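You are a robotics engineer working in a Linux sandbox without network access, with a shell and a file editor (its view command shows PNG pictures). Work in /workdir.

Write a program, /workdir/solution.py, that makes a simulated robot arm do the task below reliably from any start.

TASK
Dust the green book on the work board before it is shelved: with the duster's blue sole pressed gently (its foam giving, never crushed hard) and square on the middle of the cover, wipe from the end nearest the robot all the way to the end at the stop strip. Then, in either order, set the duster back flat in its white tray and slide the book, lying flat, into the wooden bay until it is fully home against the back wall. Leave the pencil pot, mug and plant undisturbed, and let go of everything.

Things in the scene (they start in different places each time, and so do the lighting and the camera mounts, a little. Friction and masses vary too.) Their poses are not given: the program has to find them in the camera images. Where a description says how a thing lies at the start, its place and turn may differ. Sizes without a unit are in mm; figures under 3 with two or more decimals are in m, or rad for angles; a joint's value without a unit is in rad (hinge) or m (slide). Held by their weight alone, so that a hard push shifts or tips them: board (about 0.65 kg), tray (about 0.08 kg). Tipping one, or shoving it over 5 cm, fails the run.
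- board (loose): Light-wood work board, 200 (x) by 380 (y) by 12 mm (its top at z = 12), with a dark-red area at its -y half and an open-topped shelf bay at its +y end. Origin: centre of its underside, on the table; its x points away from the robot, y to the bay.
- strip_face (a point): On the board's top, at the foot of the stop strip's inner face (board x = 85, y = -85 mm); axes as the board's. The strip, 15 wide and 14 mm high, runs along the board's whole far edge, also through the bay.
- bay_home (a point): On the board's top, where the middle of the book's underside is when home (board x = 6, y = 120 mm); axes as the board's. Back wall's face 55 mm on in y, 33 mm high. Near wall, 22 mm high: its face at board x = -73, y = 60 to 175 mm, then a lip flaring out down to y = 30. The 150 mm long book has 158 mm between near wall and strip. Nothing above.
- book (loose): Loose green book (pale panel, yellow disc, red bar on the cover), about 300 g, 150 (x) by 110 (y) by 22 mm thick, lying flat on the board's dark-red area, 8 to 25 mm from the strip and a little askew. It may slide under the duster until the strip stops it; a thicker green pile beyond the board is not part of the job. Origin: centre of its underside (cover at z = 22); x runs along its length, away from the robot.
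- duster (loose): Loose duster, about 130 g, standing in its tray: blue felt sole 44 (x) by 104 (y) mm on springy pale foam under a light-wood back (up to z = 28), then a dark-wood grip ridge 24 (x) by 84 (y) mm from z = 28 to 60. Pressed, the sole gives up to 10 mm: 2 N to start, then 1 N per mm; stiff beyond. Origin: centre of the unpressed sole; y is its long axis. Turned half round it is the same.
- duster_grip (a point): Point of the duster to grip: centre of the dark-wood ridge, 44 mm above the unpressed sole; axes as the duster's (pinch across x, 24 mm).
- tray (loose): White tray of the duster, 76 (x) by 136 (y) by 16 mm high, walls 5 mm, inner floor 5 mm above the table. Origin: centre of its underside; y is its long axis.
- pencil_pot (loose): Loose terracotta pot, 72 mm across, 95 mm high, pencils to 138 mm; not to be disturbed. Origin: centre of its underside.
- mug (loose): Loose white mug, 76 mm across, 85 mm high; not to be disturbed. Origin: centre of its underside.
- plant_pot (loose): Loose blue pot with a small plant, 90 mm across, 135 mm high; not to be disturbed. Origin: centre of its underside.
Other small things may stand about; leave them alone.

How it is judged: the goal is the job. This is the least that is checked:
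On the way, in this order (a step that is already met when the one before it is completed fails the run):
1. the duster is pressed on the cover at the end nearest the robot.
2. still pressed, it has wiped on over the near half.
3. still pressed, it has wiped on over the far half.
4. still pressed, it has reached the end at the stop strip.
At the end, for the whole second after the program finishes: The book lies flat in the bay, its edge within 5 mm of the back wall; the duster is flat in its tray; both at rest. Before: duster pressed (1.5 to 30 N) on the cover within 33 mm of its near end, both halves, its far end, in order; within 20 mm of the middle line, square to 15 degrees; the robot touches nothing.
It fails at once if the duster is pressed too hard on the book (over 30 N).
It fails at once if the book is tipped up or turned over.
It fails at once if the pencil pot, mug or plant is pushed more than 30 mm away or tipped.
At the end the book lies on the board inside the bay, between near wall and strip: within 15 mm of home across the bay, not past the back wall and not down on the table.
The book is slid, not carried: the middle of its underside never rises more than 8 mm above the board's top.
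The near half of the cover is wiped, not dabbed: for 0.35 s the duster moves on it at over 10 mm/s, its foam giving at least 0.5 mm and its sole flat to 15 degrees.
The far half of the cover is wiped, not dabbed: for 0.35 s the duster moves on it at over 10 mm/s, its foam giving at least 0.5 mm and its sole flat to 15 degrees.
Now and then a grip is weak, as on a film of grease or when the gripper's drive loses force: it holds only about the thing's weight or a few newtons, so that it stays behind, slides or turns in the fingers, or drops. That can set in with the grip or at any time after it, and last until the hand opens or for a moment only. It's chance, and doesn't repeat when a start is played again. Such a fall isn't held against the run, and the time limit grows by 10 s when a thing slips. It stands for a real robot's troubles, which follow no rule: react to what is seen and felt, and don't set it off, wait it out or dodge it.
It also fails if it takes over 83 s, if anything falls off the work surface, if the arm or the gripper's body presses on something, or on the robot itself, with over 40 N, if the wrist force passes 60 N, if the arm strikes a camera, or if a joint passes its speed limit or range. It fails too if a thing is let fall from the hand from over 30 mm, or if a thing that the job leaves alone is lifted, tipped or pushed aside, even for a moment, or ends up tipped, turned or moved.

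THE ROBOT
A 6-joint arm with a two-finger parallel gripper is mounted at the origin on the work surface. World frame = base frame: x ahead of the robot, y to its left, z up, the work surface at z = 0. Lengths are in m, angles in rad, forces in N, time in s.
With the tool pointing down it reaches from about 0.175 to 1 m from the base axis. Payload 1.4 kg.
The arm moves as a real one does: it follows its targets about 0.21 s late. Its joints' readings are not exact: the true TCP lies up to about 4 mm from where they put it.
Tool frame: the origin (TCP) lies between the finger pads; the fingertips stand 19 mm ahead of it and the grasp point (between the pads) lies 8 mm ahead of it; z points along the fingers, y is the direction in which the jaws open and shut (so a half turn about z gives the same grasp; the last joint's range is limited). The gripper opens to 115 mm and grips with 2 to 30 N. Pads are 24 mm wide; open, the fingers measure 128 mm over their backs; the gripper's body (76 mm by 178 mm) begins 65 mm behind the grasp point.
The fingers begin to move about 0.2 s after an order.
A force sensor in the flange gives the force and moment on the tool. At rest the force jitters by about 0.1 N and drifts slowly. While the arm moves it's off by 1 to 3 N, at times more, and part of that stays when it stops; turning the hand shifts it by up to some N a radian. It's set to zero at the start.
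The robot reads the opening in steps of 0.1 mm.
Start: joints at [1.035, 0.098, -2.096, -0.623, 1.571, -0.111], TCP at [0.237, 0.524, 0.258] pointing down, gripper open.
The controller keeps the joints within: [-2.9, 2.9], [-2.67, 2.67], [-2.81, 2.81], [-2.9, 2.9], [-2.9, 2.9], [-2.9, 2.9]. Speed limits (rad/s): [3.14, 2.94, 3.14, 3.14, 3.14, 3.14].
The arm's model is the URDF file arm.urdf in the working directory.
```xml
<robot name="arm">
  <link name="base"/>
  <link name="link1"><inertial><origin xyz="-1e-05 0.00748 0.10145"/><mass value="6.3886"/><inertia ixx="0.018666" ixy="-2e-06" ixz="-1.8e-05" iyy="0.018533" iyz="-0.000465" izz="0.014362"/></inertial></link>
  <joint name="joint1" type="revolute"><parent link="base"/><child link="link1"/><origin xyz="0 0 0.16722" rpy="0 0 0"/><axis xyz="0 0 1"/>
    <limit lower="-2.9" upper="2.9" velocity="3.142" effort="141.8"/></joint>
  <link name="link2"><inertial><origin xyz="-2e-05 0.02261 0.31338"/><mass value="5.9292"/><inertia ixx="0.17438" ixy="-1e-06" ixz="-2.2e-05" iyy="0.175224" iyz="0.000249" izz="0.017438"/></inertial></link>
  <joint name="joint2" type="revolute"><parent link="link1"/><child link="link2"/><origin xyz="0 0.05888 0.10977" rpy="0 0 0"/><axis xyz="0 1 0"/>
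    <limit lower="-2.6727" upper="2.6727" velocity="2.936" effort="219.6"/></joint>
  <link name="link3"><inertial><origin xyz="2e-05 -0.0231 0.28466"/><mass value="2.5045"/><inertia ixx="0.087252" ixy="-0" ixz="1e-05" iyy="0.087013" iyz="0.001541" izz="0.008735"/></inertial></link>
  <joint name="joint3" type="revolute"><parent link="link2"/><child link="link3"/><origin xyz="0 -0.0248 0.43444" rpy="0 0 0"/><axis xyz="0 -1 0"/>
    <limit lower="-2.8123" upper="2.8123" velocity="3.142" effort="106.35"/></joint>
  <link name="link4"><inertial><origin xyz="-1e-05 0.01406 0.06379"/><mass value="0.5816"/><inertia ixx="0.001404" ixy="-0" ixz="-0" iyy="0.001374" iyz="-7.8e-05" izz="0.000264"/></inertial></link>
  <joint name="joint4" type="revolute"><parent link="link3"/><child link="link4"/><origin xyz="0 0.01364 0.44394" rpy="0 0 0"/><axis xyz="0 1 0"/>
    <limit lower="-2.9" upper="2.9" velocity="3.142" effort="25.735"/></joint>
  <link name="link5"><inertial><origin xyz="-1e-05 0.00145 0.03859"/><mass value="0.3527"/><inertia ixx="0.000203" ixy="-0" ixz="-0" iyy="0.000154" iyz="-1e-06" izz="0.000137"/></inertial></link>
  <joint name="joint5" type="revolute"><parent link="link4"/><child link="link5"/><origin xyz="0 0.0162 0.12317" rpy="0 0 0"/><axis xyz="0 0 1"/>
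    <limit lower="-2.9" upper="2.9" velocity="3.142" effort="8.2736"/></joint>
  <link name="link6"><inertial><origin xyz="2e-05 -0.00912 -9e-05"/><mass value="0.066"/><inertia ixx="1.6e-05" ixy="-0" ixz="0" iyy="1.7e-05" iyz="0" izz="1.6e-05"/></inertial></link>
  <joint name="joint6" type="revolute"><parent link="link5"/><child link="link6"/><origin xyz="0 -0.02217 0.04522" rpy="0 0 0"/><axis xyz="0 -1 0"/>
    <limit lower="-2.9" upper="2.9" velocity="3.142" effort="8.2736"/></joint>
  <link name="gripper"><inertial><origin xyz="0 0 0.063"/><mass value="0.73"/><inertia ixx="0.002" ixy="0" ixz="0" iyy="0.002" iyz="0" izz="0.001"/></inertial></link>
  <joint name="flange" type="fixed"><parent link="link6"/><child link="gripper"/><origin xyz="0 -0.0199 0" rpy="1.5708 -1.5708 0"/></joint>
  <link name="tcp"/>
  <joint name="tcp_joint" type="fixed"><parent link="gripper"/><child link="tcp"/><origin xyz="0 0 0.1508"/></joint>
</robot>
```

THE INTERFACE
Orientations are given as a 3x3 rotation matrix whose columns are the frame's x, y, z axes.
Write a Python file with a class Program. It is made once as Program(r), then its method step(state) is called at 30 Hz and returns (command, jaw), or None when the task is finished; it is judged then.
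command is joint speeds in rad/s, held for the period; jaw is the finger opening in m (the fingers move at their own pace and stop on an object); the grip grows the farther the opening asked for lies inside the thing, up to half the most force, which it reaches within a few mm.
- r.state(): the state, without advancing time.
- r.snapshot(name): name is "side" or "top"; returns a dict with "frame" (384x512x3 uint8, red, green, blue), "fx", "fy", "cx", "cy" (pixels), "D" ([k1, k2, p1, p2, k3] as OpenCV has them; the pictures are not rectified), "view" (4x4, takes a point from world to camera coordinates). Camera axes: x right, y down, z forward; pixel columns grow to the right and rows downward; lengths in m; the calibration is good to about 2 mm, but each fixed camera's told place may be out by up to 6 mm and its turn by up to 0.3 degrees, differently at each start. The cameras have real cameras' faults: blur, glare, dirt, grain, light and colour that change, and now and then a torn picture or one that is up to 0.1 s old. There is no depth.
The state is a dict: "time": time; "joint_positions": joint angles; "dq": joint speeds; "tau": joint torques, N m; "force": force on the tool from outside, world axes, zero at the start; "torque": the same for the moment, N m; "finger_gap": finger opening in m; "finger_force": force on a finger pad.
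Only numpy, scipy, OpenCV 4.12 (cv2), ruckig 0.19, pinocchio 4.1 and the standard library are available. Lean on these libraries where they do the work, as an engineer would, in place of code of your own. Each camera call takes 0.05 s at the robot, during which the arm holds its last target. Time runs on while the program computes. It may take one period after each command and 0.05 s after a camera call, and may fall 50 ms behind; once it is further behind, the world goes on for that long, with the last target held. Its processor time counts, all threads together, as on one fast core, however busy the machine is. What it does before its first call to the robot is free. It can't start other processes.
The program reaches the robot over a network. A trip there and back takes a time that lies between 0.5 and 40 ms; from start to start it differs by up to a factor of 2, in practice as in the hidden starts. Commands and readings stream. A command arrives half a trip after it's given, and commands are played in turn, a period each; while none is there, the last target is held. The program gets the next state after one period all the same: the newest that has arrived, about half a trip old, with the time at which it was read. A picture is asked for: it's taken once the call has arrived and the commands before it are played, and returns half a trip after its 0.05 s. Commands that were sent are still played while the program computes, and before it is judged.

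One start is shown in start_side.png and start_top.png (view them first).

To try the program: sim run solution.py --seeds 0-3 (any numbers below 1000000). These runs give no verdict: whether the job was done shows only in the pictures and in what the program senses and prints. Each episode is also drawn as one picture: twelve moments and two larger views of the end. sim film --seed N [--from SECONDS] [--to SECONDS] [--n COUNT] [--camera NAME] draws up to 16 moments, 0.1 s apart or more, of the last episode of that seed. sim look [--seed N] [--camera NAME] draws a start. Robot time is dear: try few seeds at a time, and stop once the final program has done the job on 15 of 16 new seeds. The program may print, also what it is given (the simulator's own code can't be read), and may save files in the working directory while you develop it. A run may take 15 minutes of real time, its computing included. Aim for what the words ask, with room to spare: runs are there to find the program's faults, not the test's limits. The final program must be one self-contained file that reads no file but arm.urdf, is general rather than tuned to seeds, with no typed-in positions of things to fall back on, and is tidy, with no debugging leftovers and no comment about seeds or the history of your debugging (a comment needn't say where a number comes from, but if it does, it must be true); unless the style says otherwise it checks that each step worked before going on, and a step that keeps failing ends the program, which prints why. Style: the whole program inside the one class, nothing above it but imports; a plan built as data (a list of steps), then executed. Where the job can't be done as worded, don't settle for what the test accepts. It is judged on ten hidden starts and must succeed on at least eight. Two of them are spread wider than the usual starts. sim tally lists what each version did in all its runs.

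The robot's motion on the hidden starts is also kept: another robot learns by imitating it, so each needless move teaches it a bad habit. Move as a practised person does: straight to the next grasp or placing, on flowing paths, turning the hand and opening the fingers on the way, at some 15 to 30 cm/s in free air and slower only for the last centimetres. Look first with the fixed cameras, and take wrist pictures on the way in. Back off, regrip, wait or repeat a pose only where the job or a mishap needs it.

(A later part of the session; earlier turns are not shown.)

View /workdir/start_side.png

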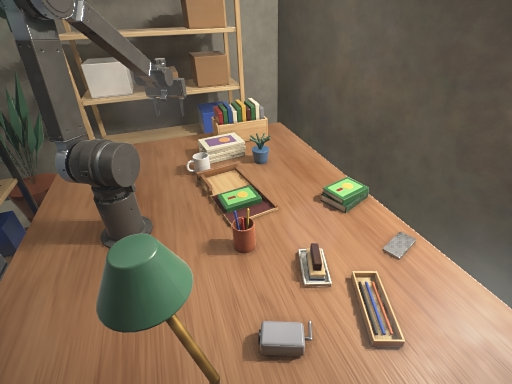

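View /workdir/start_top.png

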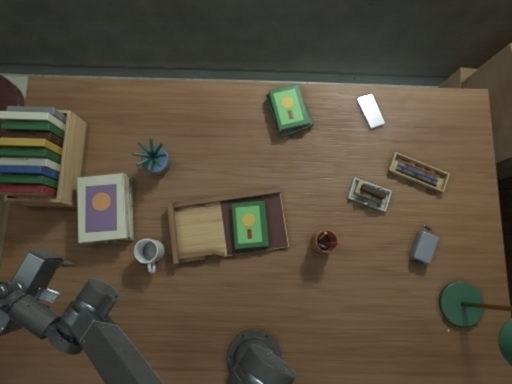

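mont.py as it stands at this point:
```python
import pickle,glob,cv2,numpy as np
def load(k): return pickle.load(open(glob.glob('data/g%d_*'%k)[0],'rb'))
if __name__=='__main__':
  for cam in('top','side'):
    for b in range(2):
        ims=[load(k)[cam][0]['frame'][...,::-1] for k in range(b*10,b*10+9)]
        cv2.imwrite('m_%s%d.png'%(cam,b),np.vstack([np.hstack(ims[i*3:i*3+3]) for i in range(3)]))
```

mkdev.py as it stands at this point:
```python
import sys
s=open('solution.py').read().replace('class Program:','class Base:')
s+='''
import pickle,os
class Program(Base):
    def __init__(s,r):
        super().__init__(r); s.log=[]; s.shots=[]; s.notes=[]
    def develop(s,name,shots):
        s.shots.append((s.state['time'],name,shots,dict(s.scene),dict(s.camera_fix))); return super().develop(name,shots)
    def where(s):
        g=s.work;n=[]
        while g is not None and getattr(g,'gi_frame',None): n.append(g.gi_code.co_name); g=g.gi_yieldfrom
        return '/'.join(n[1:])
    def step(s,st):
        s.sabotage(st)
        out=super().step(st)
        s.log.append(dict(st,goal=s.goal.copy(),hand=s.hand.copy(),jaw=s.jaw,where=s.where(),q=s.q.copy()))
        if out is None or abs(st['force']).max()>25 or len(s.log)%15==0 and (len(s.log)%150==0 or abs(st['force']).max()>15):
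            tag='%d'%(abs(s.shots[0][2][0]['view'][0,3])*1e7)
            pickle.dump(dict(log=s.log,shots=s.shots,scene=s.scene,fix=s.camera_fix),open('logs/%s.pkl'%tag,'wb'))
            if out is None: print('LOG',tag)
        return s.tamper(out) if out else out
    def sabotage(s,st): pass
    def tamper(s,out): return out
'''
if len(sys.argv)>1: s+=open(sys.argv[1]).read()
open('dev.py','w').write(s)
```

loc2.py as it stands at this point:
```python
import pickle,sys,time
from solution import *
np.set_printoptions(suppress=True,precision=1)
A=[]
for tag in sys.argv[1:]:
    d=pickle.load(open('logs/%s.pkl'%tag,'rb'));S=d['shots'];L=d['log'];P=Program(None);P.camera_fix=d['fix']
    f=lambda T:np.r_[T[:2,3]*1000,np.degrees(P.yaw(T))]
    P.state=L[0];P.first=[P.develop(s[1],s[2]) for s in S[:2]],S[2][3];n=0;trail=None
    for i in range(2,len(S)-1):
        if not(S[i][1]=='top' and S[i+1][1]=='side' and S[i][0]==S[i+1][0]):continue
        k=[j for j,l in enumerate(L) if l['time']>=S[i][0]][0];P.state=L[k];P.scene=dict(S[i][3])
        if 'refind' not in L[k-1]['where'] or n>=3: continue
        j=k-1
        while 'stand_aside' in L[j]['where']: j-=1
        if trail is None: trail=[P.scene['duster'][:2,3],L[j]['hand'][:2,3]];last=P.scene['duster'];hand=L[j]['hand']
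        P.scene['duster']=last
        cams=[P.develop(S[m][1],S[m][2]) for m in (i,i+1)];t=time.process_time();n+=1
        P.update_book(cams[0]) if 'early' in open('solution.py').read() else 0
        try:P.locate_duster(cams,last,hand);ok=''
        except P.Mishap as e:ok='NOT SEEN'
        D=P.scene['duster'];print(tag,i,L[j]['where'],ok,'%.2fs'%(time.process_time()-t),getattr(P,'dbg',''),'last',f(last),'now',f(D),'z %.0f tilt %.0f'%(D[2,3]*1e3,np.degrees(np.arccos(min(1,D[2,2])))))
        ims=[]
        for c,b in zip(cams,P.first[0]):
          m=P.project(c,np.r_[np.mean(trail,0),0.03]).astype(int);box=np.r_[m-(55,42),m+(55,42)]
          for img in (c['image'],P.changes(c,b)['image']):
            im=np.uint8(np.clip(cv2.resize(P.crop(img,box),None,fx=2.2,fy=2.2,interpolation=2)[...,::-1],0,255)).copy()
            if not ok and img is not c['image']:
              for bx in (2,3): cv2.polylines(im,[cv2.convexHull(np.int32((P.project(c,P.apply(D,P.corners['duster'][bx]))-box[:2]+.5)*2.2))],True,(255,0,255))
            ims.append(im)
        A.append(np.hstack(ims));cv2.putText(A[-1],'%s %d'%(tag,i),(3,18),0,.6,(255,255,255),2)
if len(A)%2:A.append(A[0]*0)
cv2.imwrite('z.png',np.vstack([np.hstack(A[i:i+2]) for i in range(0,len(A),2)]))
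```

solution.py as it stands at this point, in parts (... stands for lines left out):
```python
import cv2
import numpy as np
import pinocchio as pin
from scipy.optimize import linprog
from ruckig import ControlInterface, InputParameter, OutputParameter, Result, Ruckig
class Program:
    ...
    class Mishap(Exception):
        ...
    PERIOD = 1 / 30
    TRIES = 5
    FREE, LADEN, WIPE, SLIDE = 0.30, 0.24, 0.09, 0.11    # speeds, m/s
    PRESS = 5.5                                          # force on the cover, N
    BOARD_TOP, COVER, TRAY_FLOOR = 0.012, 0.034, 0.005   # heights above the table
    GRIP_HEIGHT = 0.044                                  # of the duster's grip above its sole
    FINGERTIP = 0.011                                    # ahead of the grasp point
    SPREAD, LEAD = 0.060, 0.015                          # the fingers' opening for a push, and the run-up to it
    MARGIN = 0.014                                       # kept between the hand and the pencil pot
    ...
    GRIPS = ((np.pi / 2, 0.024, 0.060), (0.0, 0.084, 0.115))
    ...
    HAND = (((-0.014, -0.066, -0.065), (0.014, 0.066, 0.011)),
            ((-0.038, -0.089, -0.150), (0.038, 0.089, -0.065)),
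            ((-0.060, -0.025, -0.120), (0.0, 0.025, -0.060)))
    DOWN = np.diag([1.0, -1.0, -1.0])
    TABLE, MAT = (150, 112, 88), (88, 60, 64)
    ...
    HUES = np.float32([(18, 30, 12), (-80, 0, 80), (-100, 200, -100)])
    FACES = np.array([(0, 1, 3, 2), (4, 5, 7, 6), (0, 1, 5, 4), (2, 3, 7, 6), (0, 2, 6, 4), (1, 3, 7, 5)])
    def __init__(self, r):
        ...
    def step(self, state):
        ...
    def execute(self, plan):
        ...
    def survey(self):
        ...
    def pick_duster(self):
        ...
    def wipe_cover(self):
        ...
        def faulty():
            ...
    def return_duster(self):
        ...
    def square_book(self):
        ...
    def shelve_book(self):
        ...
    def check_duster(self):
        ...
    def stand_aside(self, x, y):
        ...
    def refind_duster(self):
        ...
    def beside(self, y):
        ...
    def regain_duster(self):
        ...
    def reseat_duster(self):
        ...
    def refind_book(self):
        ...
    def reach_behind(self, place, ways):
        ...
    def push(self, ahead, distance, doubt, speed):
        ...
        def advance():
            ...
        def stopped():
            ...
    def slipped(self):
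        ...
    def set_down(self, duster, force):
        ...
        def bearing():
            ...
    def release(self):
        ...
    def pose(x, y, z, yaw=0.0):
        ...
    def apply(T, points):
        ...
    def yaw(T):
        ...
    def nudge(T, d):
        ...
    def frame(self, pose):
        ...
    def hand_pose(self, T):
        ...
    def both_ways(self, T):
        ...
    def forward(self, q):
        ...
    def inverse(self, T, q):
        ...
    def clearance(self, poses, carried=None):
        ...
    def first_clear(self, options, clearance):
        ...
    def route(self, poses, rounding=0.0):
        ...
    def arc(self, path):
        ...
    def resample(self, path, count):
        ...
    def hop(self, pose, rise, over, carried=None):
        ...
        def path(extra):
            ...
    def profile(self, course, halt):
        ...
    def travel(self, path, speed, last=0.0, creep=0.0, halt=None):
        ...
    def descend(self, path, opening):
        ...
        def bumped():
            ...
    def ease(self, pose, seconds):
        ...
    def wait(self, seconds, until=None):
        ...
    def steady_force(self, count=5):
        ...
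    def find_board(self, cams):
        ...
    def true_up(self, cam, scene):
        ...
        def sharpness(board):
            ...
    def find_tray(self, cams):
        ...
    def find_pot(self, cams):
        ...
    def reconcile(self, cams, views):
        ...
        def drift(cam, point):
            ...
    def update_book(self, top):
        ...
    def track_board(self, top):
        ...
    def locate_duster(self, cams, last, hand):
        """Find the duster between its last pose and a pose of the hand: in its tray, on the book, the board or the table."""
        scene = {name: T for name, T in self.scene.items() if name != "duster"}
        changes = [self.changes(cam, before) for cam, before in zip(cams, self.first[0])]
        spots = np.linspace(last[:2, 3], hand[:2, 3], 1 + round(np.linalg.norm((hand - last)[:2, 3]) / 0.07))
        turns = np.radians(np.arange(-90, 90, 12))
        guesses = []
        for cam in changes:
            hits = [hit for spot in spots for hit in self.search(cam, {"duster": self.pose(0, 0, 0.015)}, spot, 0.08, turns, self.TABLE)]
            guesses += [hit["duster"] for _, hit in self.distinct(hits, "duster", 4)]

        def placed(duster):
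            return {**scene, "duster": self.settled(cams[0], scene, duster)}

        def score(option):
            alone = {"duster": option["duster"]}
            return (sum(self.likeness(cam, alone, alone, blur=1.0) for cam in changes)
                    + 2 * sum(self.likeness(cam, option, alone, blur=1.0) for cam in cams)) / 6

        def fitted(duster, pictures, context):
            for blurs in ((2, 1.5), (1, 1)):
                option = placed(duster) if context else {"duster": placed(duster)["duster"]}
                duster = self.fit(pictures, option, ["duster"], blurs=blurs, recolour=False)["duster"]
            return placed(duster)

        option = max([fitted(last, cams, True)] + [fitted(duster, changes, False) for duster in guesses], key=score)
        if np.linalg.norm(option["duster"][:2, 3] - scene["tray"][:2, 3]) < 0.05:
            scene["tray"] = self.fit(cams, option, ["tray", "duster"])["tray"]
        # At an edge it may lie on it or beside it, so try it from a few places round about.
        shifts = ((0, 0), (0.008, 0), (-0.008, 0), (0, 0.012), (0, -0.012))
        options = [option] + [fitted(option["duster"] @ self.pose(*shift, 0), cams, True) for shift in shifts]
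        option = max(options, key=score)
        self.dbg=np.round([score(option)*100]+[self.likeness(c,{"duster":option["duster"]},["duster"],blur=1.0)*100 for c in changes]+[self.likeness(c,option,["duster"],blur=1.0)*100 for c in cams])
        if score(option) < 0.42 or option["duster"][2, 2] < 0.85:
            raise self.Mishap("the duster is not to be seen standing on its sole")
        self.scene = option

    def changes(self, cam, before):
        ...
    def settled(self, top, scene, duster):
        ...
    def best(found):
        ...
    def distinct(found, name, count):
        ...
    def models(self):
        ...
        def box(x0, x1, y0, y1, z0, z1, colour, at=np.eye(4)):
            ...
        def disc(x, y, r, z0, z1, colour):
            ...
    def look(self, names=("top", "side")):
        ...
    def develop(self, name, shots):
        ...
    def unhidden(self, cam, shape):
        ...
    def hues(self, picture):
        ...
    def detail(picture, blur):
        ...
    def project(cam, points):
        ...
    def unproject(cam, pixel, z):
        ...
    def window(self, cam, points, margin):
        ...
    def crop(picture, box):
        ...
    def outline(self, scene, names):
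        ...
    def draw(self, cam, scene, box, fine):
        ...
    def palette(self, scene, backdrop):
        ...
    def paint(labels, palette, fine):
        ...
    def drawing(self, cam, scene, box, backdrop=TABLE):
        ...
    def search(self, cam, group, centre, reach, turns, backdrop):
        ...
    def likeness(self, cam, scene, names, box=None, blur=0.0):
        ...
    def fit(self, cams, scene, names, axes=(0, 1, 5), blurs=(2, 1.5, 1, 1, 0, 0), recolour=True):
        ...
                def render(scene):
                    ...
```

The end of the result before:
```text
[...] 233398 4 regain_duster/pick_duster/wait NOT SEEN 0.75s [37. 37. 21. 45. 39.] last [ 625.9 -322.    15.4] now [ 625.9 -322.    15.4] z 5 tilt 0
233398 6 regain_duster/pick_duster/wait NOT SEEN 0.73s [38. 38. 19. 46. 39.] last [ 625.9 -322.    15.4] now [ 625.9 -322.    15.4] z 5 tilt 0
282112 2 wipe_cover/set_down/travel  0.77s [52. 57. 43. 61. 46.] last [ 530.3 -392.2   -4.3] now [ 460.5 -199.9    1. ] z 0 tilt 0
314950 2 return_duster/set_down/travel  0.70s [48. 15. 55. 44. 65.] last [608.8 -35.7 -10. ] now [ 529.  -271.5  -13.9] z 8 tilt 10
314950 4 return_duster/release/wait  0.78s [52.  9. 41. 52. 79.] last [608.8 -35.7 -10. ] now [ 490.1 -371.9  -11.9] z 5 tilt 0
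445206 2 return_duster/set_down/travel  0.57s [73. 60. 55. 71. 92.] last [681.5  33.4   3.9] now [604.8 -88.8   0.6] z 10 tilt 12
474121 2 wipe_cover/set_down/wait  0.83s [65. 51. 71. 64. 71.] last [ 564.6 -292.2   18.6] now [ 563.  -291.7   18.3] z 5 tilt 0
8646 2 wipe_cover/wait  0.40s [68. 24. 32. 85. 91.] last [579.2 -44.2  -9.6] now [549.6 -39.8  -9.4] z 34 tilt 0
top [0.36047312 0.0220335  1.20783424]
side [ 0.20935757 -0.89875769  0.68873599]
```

```bash
cd /workdir && sed -i '/self.dbg=/d' solution.py && ls data | head -3; cat off2.py | head -30; python3 - <<'EOF'
import glob,pickle,cv2,numpy as np
fs=sorted(glob.glob('data/*'));print(len(fs))
d=pickle.load(open(fs[0],'rb'));print(type(d), d.keys() if isinstance(d,dict) else len(d))
EOF
```

```text
g0_907.pkl
g10_3426.pkl
g11_4192.pkl
import pickle,glob
from solution import *
from mont import load
from multiprocessing import Pool
class R:
    def __init__(s,d): s.d=d;s.i=0
    def snapshot(s,n): s.i+=1;return s.d[n][s.i%3]
st=load(0)['st']
def run(k):
    if isinstance(k,int): d=load(k)
    else: S=pickle.load(open(k,'rb'))['shots'];d={s[1]:s[2] for s in S[:2]}
    P=Program(R(d));P.step(st);P.step(st);s=P.scene;T=np.linalg.inv(s['board'])@s['book'];th=P.yaw(T)
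    return k,round(np.degrees(P.yaw(P.true_up(P.first[0][1],s))-P.yaw(s['board'])),1),np.round([T[0,3]*1e3,T[1,3]*1e3,np.degrees(th)],1)
print(*Pool(4).map(run,list(range(50))+glob.glob('logs/*.pkl')),sep='\n')
50
<class 'dict'> dict_keys(['st', 'top', 'side'])
```

```bash
cd /workdir && python3 - <<'EOF'
import glob,pickle,cv2,numpy as np
from solution import *
from mont import load
P=Program(None);ims=[]
X,Y=np.meshgrid(np.arange(.95,.1,-.002),np.arange(.7,-.7,-.002),indexing='ij')
for k in range(50):
    d=load(k);P.state=d['st'];c=P.develop('top',d['top'])
    ims.append(cv2.remap(c['image'],np.float32(P.project(c,np.dstack([X,Y,0*X+.05]))),None,1))
ims=np.array(ims);med=np.median(ims,0);dev=np.linalg.norm(ims/ims.sum(3,keepdims=True).clip(1)-med/med.sum(2,keepdims=True).clip(1),axis=3)
i=dev.argmax(0);mx=np.take_along_axis(ims,i[None,...,None],0)[0]
o=np.uint8(np.clip(np.hstack([ims[0],mx])[...,::-1],0,255)).copy()
for x in np.arange(.2,.95,.1):
  for y in np.arange(-.6,.7,.1): cv2.circle(o,(700+int((.7-y)/.002),int((.95-x)/.002)),2,(255,255,255) if abs(y)>.01 else (0,0,255),-1)
cv2.imwrite('z.png',o)
EOF
```

View /workdir/z.png

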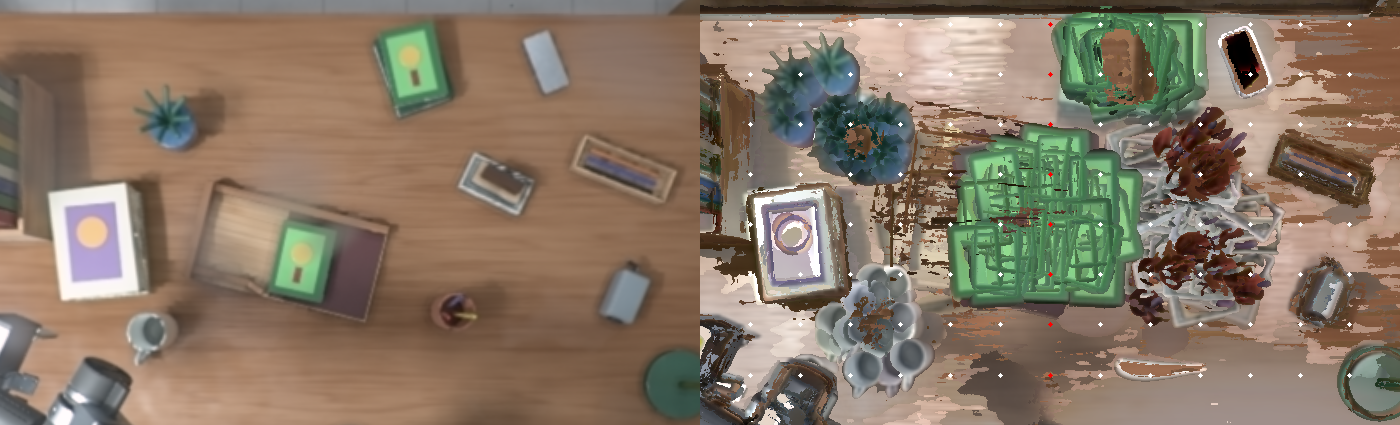

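```bash
cd /workdir && python3 - <<'EOF'
s=open('weak.py').read()
s=s[:s.index('WHEN=')]+"WHEN=[('return_duster/set_down',0,.001,9),('wipe_cover/travel',.7,.0003,9),('return_duster/set_down',1.3,.001,.3),('wipe_cover/set_down',1.5,.001,.3)]\n"
open('weak.py','w').write(s)
EOF
mkdir -p oldlogs; mv logs/* oldlogs/; rm -rf claims; mkdir claims; python3 mkdev.py weak.py; sim run dev.py --seeds 126-129 > out.txt; cat out.txt; python3 summ.py out.txt
```

View /workdir/z.png

```text
seed 126: ran (30.1 s, 1.53 s of it while the program computed)
  peaks (forces smoothed over 0.04 s; joint_speed as a share of its limit): {'wrist_N': 6.44, 'joint_speed': 0.37}
  printed:
    SAB ('return_duster/set_down', 1.3, 0.001, 0.3) 13.75
    14.8 s, set the duster in its tray: the duster touched 7 mm above the tray's floor
    Done at 28.4 s.
    LOG 175160
seed 127: ran (33.0 s, 1.67 s of it while the program computed)
  peaks (forces smoothed over 0.04 s; joint_speed as a share of its limit): {'wrist_N': 5.82, 'joint_speed': 0.43}
  printed:
    SAB ('return_duster/set_down', 0, 0.001, 9) 12.8833
    15.7 s, set the duster in its tray: the duster met nothing
    Done at 31.3 s.
    LOG 459545
seed 128: ran (33.04 s, 1.39 s of it while the program computed)
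  peaks (forces smoothed over 0.04 s; joint_speed as a share of its limit): {'wrist_N': 6.38, 'joint_speed': 0.27}
  printed:
    SAB ('wipe_cover/travel', 0.7, 0.0003, 9) 12.1417
    12.9 s, wipe the cover: the duster did not stay evenly pressed on the cover
    Done at 31.3 s.
    LOG 160135
seed 129: ran (25.68 s, 3.92 s of it while the program computed)
  peaks (forces smoothed over 0.04 s; joint_speed as a share of its limit): {'wrist_N': 34.91, 'joint_speed': 0.23}
  printed:
    SAB ('wipe_cover/set_down', 1.5, 0.001, 0.3) 10.1667
    10.8 s, wipe the cover: the duster slipped out of the fingers
    12.9 s, wipe the cover: the duster is not to be seen standing on its sole
    14.8 s, wipe the cover: the duster is not to be seen standing on its sole
    16.8 s, wipe the cover: the duster is not to be seen standing on its sole
    24.4 s, wipe the cover: the duster has shifted in the fingers: it met the cover +9 mm off
    Giving up: could not wipe the cover in 5 tries.
    LOG 221098
seed 126 drawn, picture: /workdir/pics/film_84_126.png
seed 127 drawn, picture: /workdir/pics/film_84_127.png
seed 128 drawn, picture: /workdir/pics/film_84_128.png
seed 129 drawn, picture: /workdir/pics/film_84_129.png
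4 run
== seed 126 175160 ran (30.1 s, 1.53 s of it while the prog wrist_N': 6.44 ["14.8 s, set the duster in its tray: the duster touched 7 mm above the tray's floor", 'Done at 28.4 s.']
   gap 84 press 4.8..6.5 z 75.4 board0 [504.6 139.   -9.9] moved [0.9 5.  0.6] book [ 10.8 120.    0.3] duster [ 1.3  1.2 -0.1] tray moved [ 0.5 -0.  -0.6]
== seed 127 459545 ran (33.0 s, 1.67 s of it while the prog wrist_N': 5.82 ['15.7 s, set the duster in its tray: the duster met nothing', 'Done at 31.3 s.']
   gap 24 press 4.0..7.0 z 75.0 board0 [599.   18.    8.5] moved [2.9 4.4 0.4] book [  9.1 121.1   0.4] duster [ 2.2 -1.5 -2.5] tray moved [ 0.2 -1.2  0.3]
== seed 128 160135 ran (33.04 s, 1.39 s of it while the pro wrist_N': 6.38 ['12.9 s, wipe the cover: the duster did not stay evenly pressed on the cover', 'Done at 31.3 s.']
   gap 24 press 1.4..6.9 z 80.3 board0 [598.4  94.7  -4.4] moved [2.3 3.9 0.2] book [  7.1 122.1   0.4] duster [ 0.9 -1.7  0.8] tray moved [ 0.7  0.8 -0.5]
== seed 129 221098 ran (25.68 s, 3.92 s of it while the pro wrist_N': 34.91 ['10.8 s, wipe the cover: the duster slipped out of the fingers', '12.9 s, wipe the cover: the duster is not to be seen standing on its sole', '14.8 s, wipe the cover: the duster is not to be seen standing on its sole', '16.8 s, wipe the cover: the duster is not to be seen standing on its sole', '24.4 s, wipe the cover: the duster has shifted in the fingers: it met the cover +9 mm off', 'Giving up: could not wipe the cover in 5 tries.']
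board0 [609.7  46.2   8.1] moved [6.6 0.6 0.4] book [  8.4 -38.8   0.7] duster [ 87.1 248.9 -25.3] tray moved [-0.  0.  0.]
```

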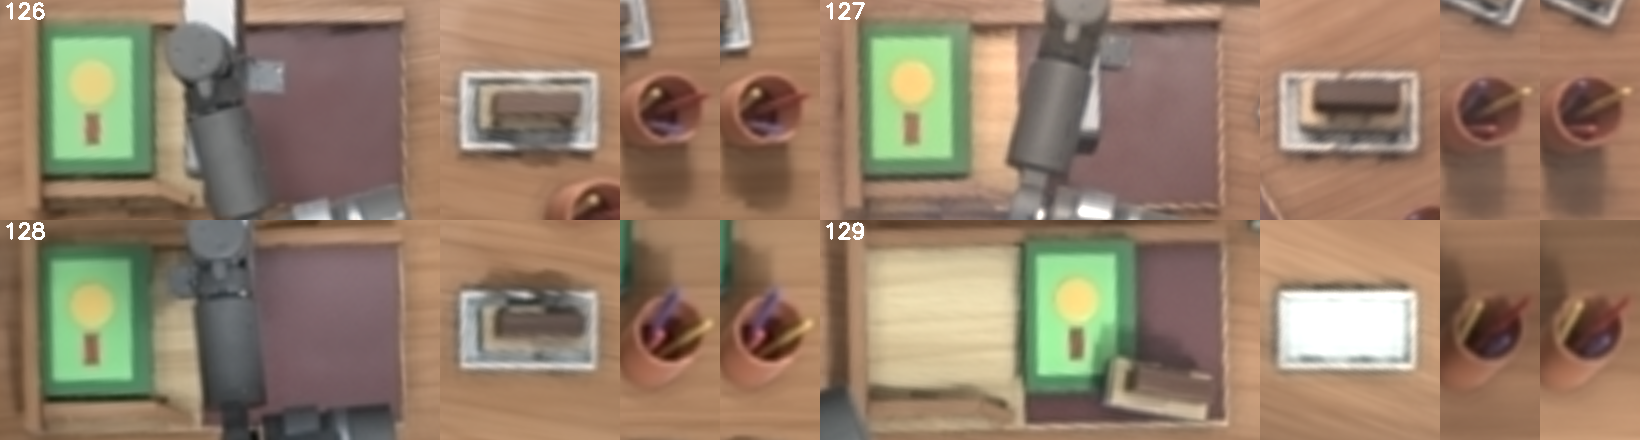

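```bash
cd /workdir && cp solution.py keep.py; sed -i 's/        if score(option) < 0.42 or/        self.dbg=np.round([score(option)*100]+[self.likeness(c,{"duster":option["duster"]},["duster"],blur=1.0)*100 for c in changes]+[self.likeness(c,option,["duster"],blur=1.0)*100 for c in cams]+list(option["duster"][:3,3]*1e3)+[np.degrees(np.arccos(min(1,option["duster"][2,2])))]);self.scene=option\n&/' solution.py; sed -i 's/n>=3/n>=4/; s/if not ok and img/if img/; s/np.r_\[np.mean(trail,0),0.03\]/D[:3,3]/; s/(55,42)/(30,24)/g; s/2\.2/4/g' loc2.py; python3 loc2.py 221098; cat tab.py; python3 tab.py 221098 18 25 4; cp keep.py solution.py
```

View /workdir/z.png

```bash
cd /workdir && sim film --seed 129 --from 19 --to 24.5 --n 12 --camera side
```

```text
221098 2 wipe_cover/set_down/travel NOT SEEN 0.74s [  41.   19.   43.   26.   66.  595. -109.   12.    0.] last [ 576.3 -358.4   21.1] now [ 594.7 -109.2   77.4] z 12 tilt 0
221098 4 wipe_cover/set_down/travel NOT SEEN 0.71s [  41.   19.   44.   26.   66.  597. -110.   12.    0.] last [ 576.3 -358.4   21.1] now [ 597.5 -109.8   79.5] z 12 tilt 0
221098 6 wipe_cover/set_down/travel NOT SEEN 0.73s [  41.   17.   44.   26.   67.  594. -109.   12.    0.] last [ 576.3 -358.4   21.1] now [ 594.5 -108.8   77.2] z 12 tilt 0
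221098 8 wipe_cover/set_down/travel  0.75s [ 49.  36.   0.  73.  55. 528.  22.  23.  12.] last [ 576.3 -358.4   21.1] now [528.1  22.3   5. ] z 23 tilt 12
import pickle,sys,numpy as np
d=pickle.load(open('logs/%s.pkl'%sys.argv[1],'rb'));a,b,n=float(sys.argv[2]),float(sys.argv[3]),int(sys.argv[4])
np.set_printoptions(suppress=True,linewidth=200,formatter={'float':'{:6.1f}'.format})
for l in d['log'][::n]:
    if a<=l['time']<=b: print('%5.2f'%l['time'],l['goal'][:3]*1e3,l['hand'][:3,3]*1e3,l['force'],np.array(l['torque'])*100,'%3.0f %5.1f %4.1f'%(l['jaw']*1e3,l['finger_gap']*1e3,l['finger_force']),l['where'][:34])
18.11 [ 550.0  298.4  200.0] [ 550.1  284.5  200.5] [  -3.8    5.7    0.3] [  -2.2    0.5   14.3]  60  60.0  0.0 regain_duster/refind_duster/stand_
18.24 [ 550.0  320.0  200.0] [ 550.0  290.1  200.6] [  -4.0    5.6    0.3] [  -5.5    1.2   13.6]  60  60.0  0.0 regain_duster/refind_duster/stand_
18.38 [ 550.0  332.8  200.0] [ 550.4  305.3  200.9] [  -4.8    5.7   -0.1] [  -1.3   -0.5   13.4]  60  60.0  0.0 regain_duster/refind_duster/stand_
18.51 [ 550.0  334.0  200.0] [ 550.7  322.3  200.5] [  -4.1    6.2    0.3] [   1.8    1.2   15.7]  60  60.0  0.0 regain_duster/refind_duster/stand_
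18.64 [ 550.0  334.0  200.0] [ 550.2  330.8  200.0] [  -4.4    6.0   -0.2] [   0.4    0.8   14.8]  60  60.0  0.0 regain_duster/refind_duster/stand_
18.77 [ 550.0  333.9  200.0] [ 549.9  332.9  200.2] [  -4.1    6.0    0.3] [  -0.3    1.2   14.9]  60  60.0  0.0 regain_duster/pick_duster/descend/
20.04 [ 550.2  328.1  199.2] [ 550.1  334.0  200.5] [  -4.6    6.1    0.1] [  -0.9    1.4   14.3]  60  60.0  0.0 regain_duster/pick_duster/descend/
20.18 [ 550.9  307.2  196.5] [ 550.2  333.0  200.1] [  -4.7    6.4    0.3] [   2.3    1.7   15.8]  60  60.0  0.0 regain_duster/pick_duster/descend/
20.31 [ 552.1  271.7  191.8] [ 550.7  321.8  198.0] [  -4.6    7.1    0.8] [   3.5    0.1   16.2]  60  60.0  0.0 regain_duster/pick_duster/descend/
20.44 [ 553.4  232.3  186.6] [ 551.5  296.6  194.8] [  -2.7    7.3   -0.2] [   1.1   -0.2   16.1]  60  60.0  0.0 regain_duster/pick_duster/descend/
20.57 [ 554.7  192.9  181.4] [ 552.8  262.0  190.6] [  -4.3    6.5   -1.3] [  -2.1    0.3   16.5]  60  60.0  0.0 regain_duster/pick_duster/descend/
20.71 [ 556.0  153.5  176.1] [ 554.1  223.9  185.6] [  -3.8    9.4    0.4] [  -4.1   -0.0   15.5]  60  60.0  0.0 regain_duster/pick_duster/descend/
20.84 [ 557.3  114.0  170.9] [ 555.5  184.8  180.5] [  -2.9    9.2    1.4] [  -4.7   -0.2   17.8]  60  60.0  0.0 regain_duster/pick_duster/descend/
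20.98 [ 558.7   74.6  165.7] [ 556.7  145.6  175.3] [  -5.0    7.7    1.3] [  -6.7   -0.3   16.7]  60  60.0  0.0 regain_duster/pick_duster/descend/
21.11 [ 560.0   35.2  160.5] [ 558.0  106.3  170.2] [  -3.7    8.4   -0.4] [  -7.2   -0.5   17.8]  60  60.0  0.0 regain_duster/pick_duster/descend/
21.24 [ 561.3   -4.3  155.3] [ 559.4   67.0  165.8] [  -4.2    6.9    0.3] [  -9.1   -0.8   16.9]  60  60.0  0.0 regain_duster/pick_duster/descend/
21.38 [ 562.6  -43.7  149.7] [ 560.9   27.7  161.2] [  -3.8    6.5    0.2] [ -10.3   -0.6   16.3]  60  60.0  0.0 regain_duster/pick_duster/descend/
21.51 [ 563.8  -80.3  135.3] [ 561.6  -11.5  155.4] [  -4.1    8.2    1.1] [ -11.8   -0.7   16.5]  60  60.0  0.0 regain_duster/pick_duster/descend/
21.64 [ 564.5 -100.3  108.5] [ 563.3  -49.9  147.5] [  -2.6    7.6    1.9] [ -13.2   -0.7   16.1]  60  60.0  0.0 regain_duster/pick_duster/descend/
21.77 [ 564.6 -103.7   90.0] [ 565.0  -81.4  130.4] [  -2.8    6.2    1.4] [ -17.9   -1.4   15.7]  60  60.0  0.0 regain_duster/pick_duster/descend/
21.91 [ 564.6 -103.9   80.3] [ 564.0  -97.2  106.8] [  -3.3    7.1    0.7] [ -17.4   -0.0   16.1]  60  60.0  0.0 regain_duster/pick_duster/descend/
22.04 [ 564.6 -103.9   71.0] [ 563.3 -102.1   90.2] [  -3.7    7.7    1.5] [ -16.9   -0.1   16.1]  60  60.0  0.0 regain_duster/pick_duster/descend/
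22.18 [ 564.6 -103.9   67.1] [ 564.6 -103.3   80.4] [  -3.9    6.6    1.3] [ -14.6   -0.8   15.1]  60  60.0  0.0 regain_duster/pick_duster/descend/
22.31 [ 564.6 -103.9   67.1] [ 564.8 -103.4   72.4] [  -4.1    8.3    1.1] [ -14.3   -1.3   16.6]  60  60.0  0.0 regain_duster/pick_duster/descend/
22.44 [ 564.6 -103.9   67.1] [ 564.7 -103.5   69.0] [  -4.0    7.2    0.6] [ -14.0    0.5   14.8]  12  60.0  0.0 regain_duster/pick_duster/wait
22.57 [ 564.6 -103.9   67.1] [ 565.1 -103.9   68.7] [  -3.2    6.9    0.8] [ -14.0    0.4   14.4]  12  58.9  0.0 regain_duster/pick_duster/wait
22.71 [ 564.6 -103.9   67.1] [ 565.2 -104.0   68.5] [  -3.3    6.8    1.2] [ -14.4   -0.6   15.6]  12  41.5  0.0 regain_duster/pick_duster/wait
22.84 [ 564.6 -103.9   67.2] [ 565.2 -104.1   68.2] [  -3.0    5.6    1.4] [ -26.9   -4.9   11.0]  12  24.5 14.5 wipe_cover/set_down/travel
22.98 [ 564.6 -103.9   73.1] [ 565.2 -104.2   68.1] [  -3.2    6.6    1.8] [ -18.5   -4.0   12.0]  12  24.5 14.5 wipe_cover/set_down/travel
23.11 [ 565.0  -99.7   93.4] [ 564.5 -104.0   68.5] [  -3.3    6.8    0.1] [ -22.9   -4.8   12.6]  12  24.5 14.5 wipe_cover/set_down/travel
23.24 [ 567.2  -74.6  105.8] [ 563.7 -103.2   78.0] [  -4.3    5.9   -2.5] [ -28.9    5.3   14.1]  12  24.5 14.5 wipe_cover/set_down/travel
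23.38 [ 569.7  -45.4  106.0] [ 567.2  -92.1   97.5] [  -3.0    5.6   -0.8] [ -24.1    2.7   14.5]  12  24.5 14.5 wipe_cover/set_down/travel
23.51 [ 572.2  -17.5  104.0] [ 570.0  -68.1  107.1] [  -3.9    6.7   -1.1] [ -17.0   -0.8   14.6]  12  24.5 14.5 wipe_cover/set_down/travel
23.64 [ 573.4   -3.2   94.5] [ 571.9  -40.3  108.0] [  -5.9    4.2   -2.1] [ -58.6    6.7   16.4]  12  24.0 15.0 wipe_cover/set_down/travel
23.77 [ 573.7   -0.6   89.8] [ 574.2  -17.0  104.8] [  -2.6    6.0   -0.6] [   0.3   -0.5   14.9]  12  24.0 15.0 wipe_cover/set_down/travel
23.91 [ 573.8    0.5   86.7] [ 574.2   -5.5   96.8] [  -4.0    6.3   -0.3] [  -0.6   -0.5   15.6]  12  24.0 15.0 wipe_cover/set_down/travel
24.04 [ 573.8    1.2   83.4] [ 573.8   -2.0   90.5] [  -3.9    6.5   -1.5] [  -3.2    0.1   15.8]  12  24.0 15.0 wipe_cover/set_down/travel
24.18 [ 573.9    1.6   80.1] [ 574.3   -0.8   87.2] [  -4.6    5.3    2.2] [  -9.2   18.0   18.5]  12  24.0 15.0 wipe_cover/set_down/travel
24.31 [ 573.9    1.6   82.8] [ 574.9   -0.1   84.5] [  -4.8    3.9    4.6] [ -22.4   20.2   19.9]  12  24.0 15.0 wipe_cover/set_down/ease
```

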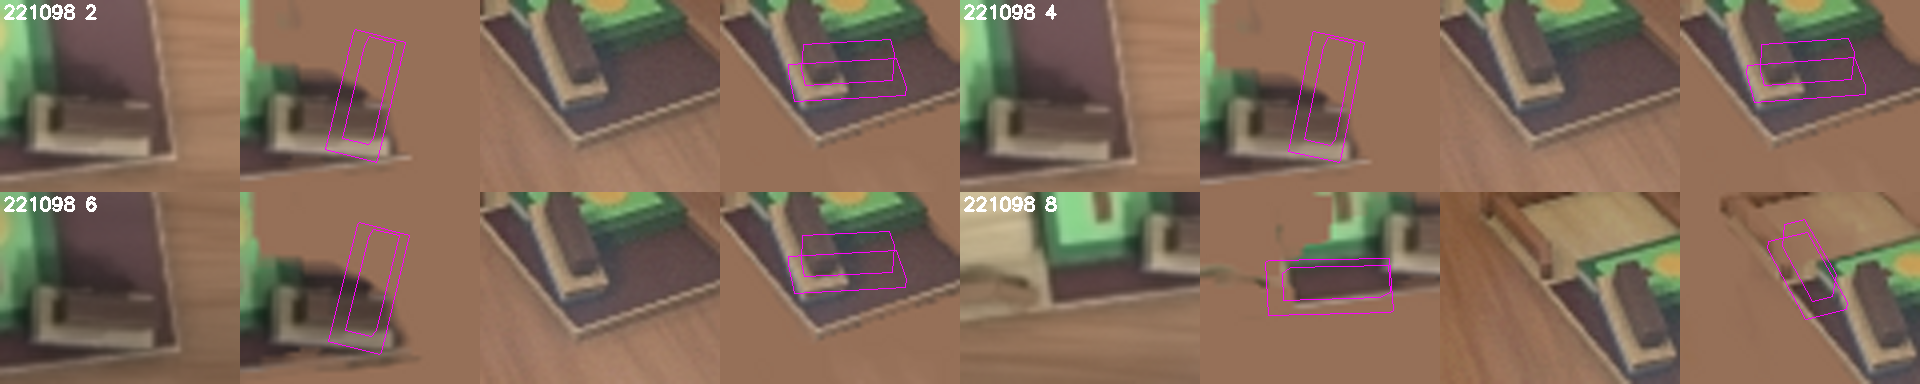

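```text
picture: /workdir/pics/part_2_129.png
```

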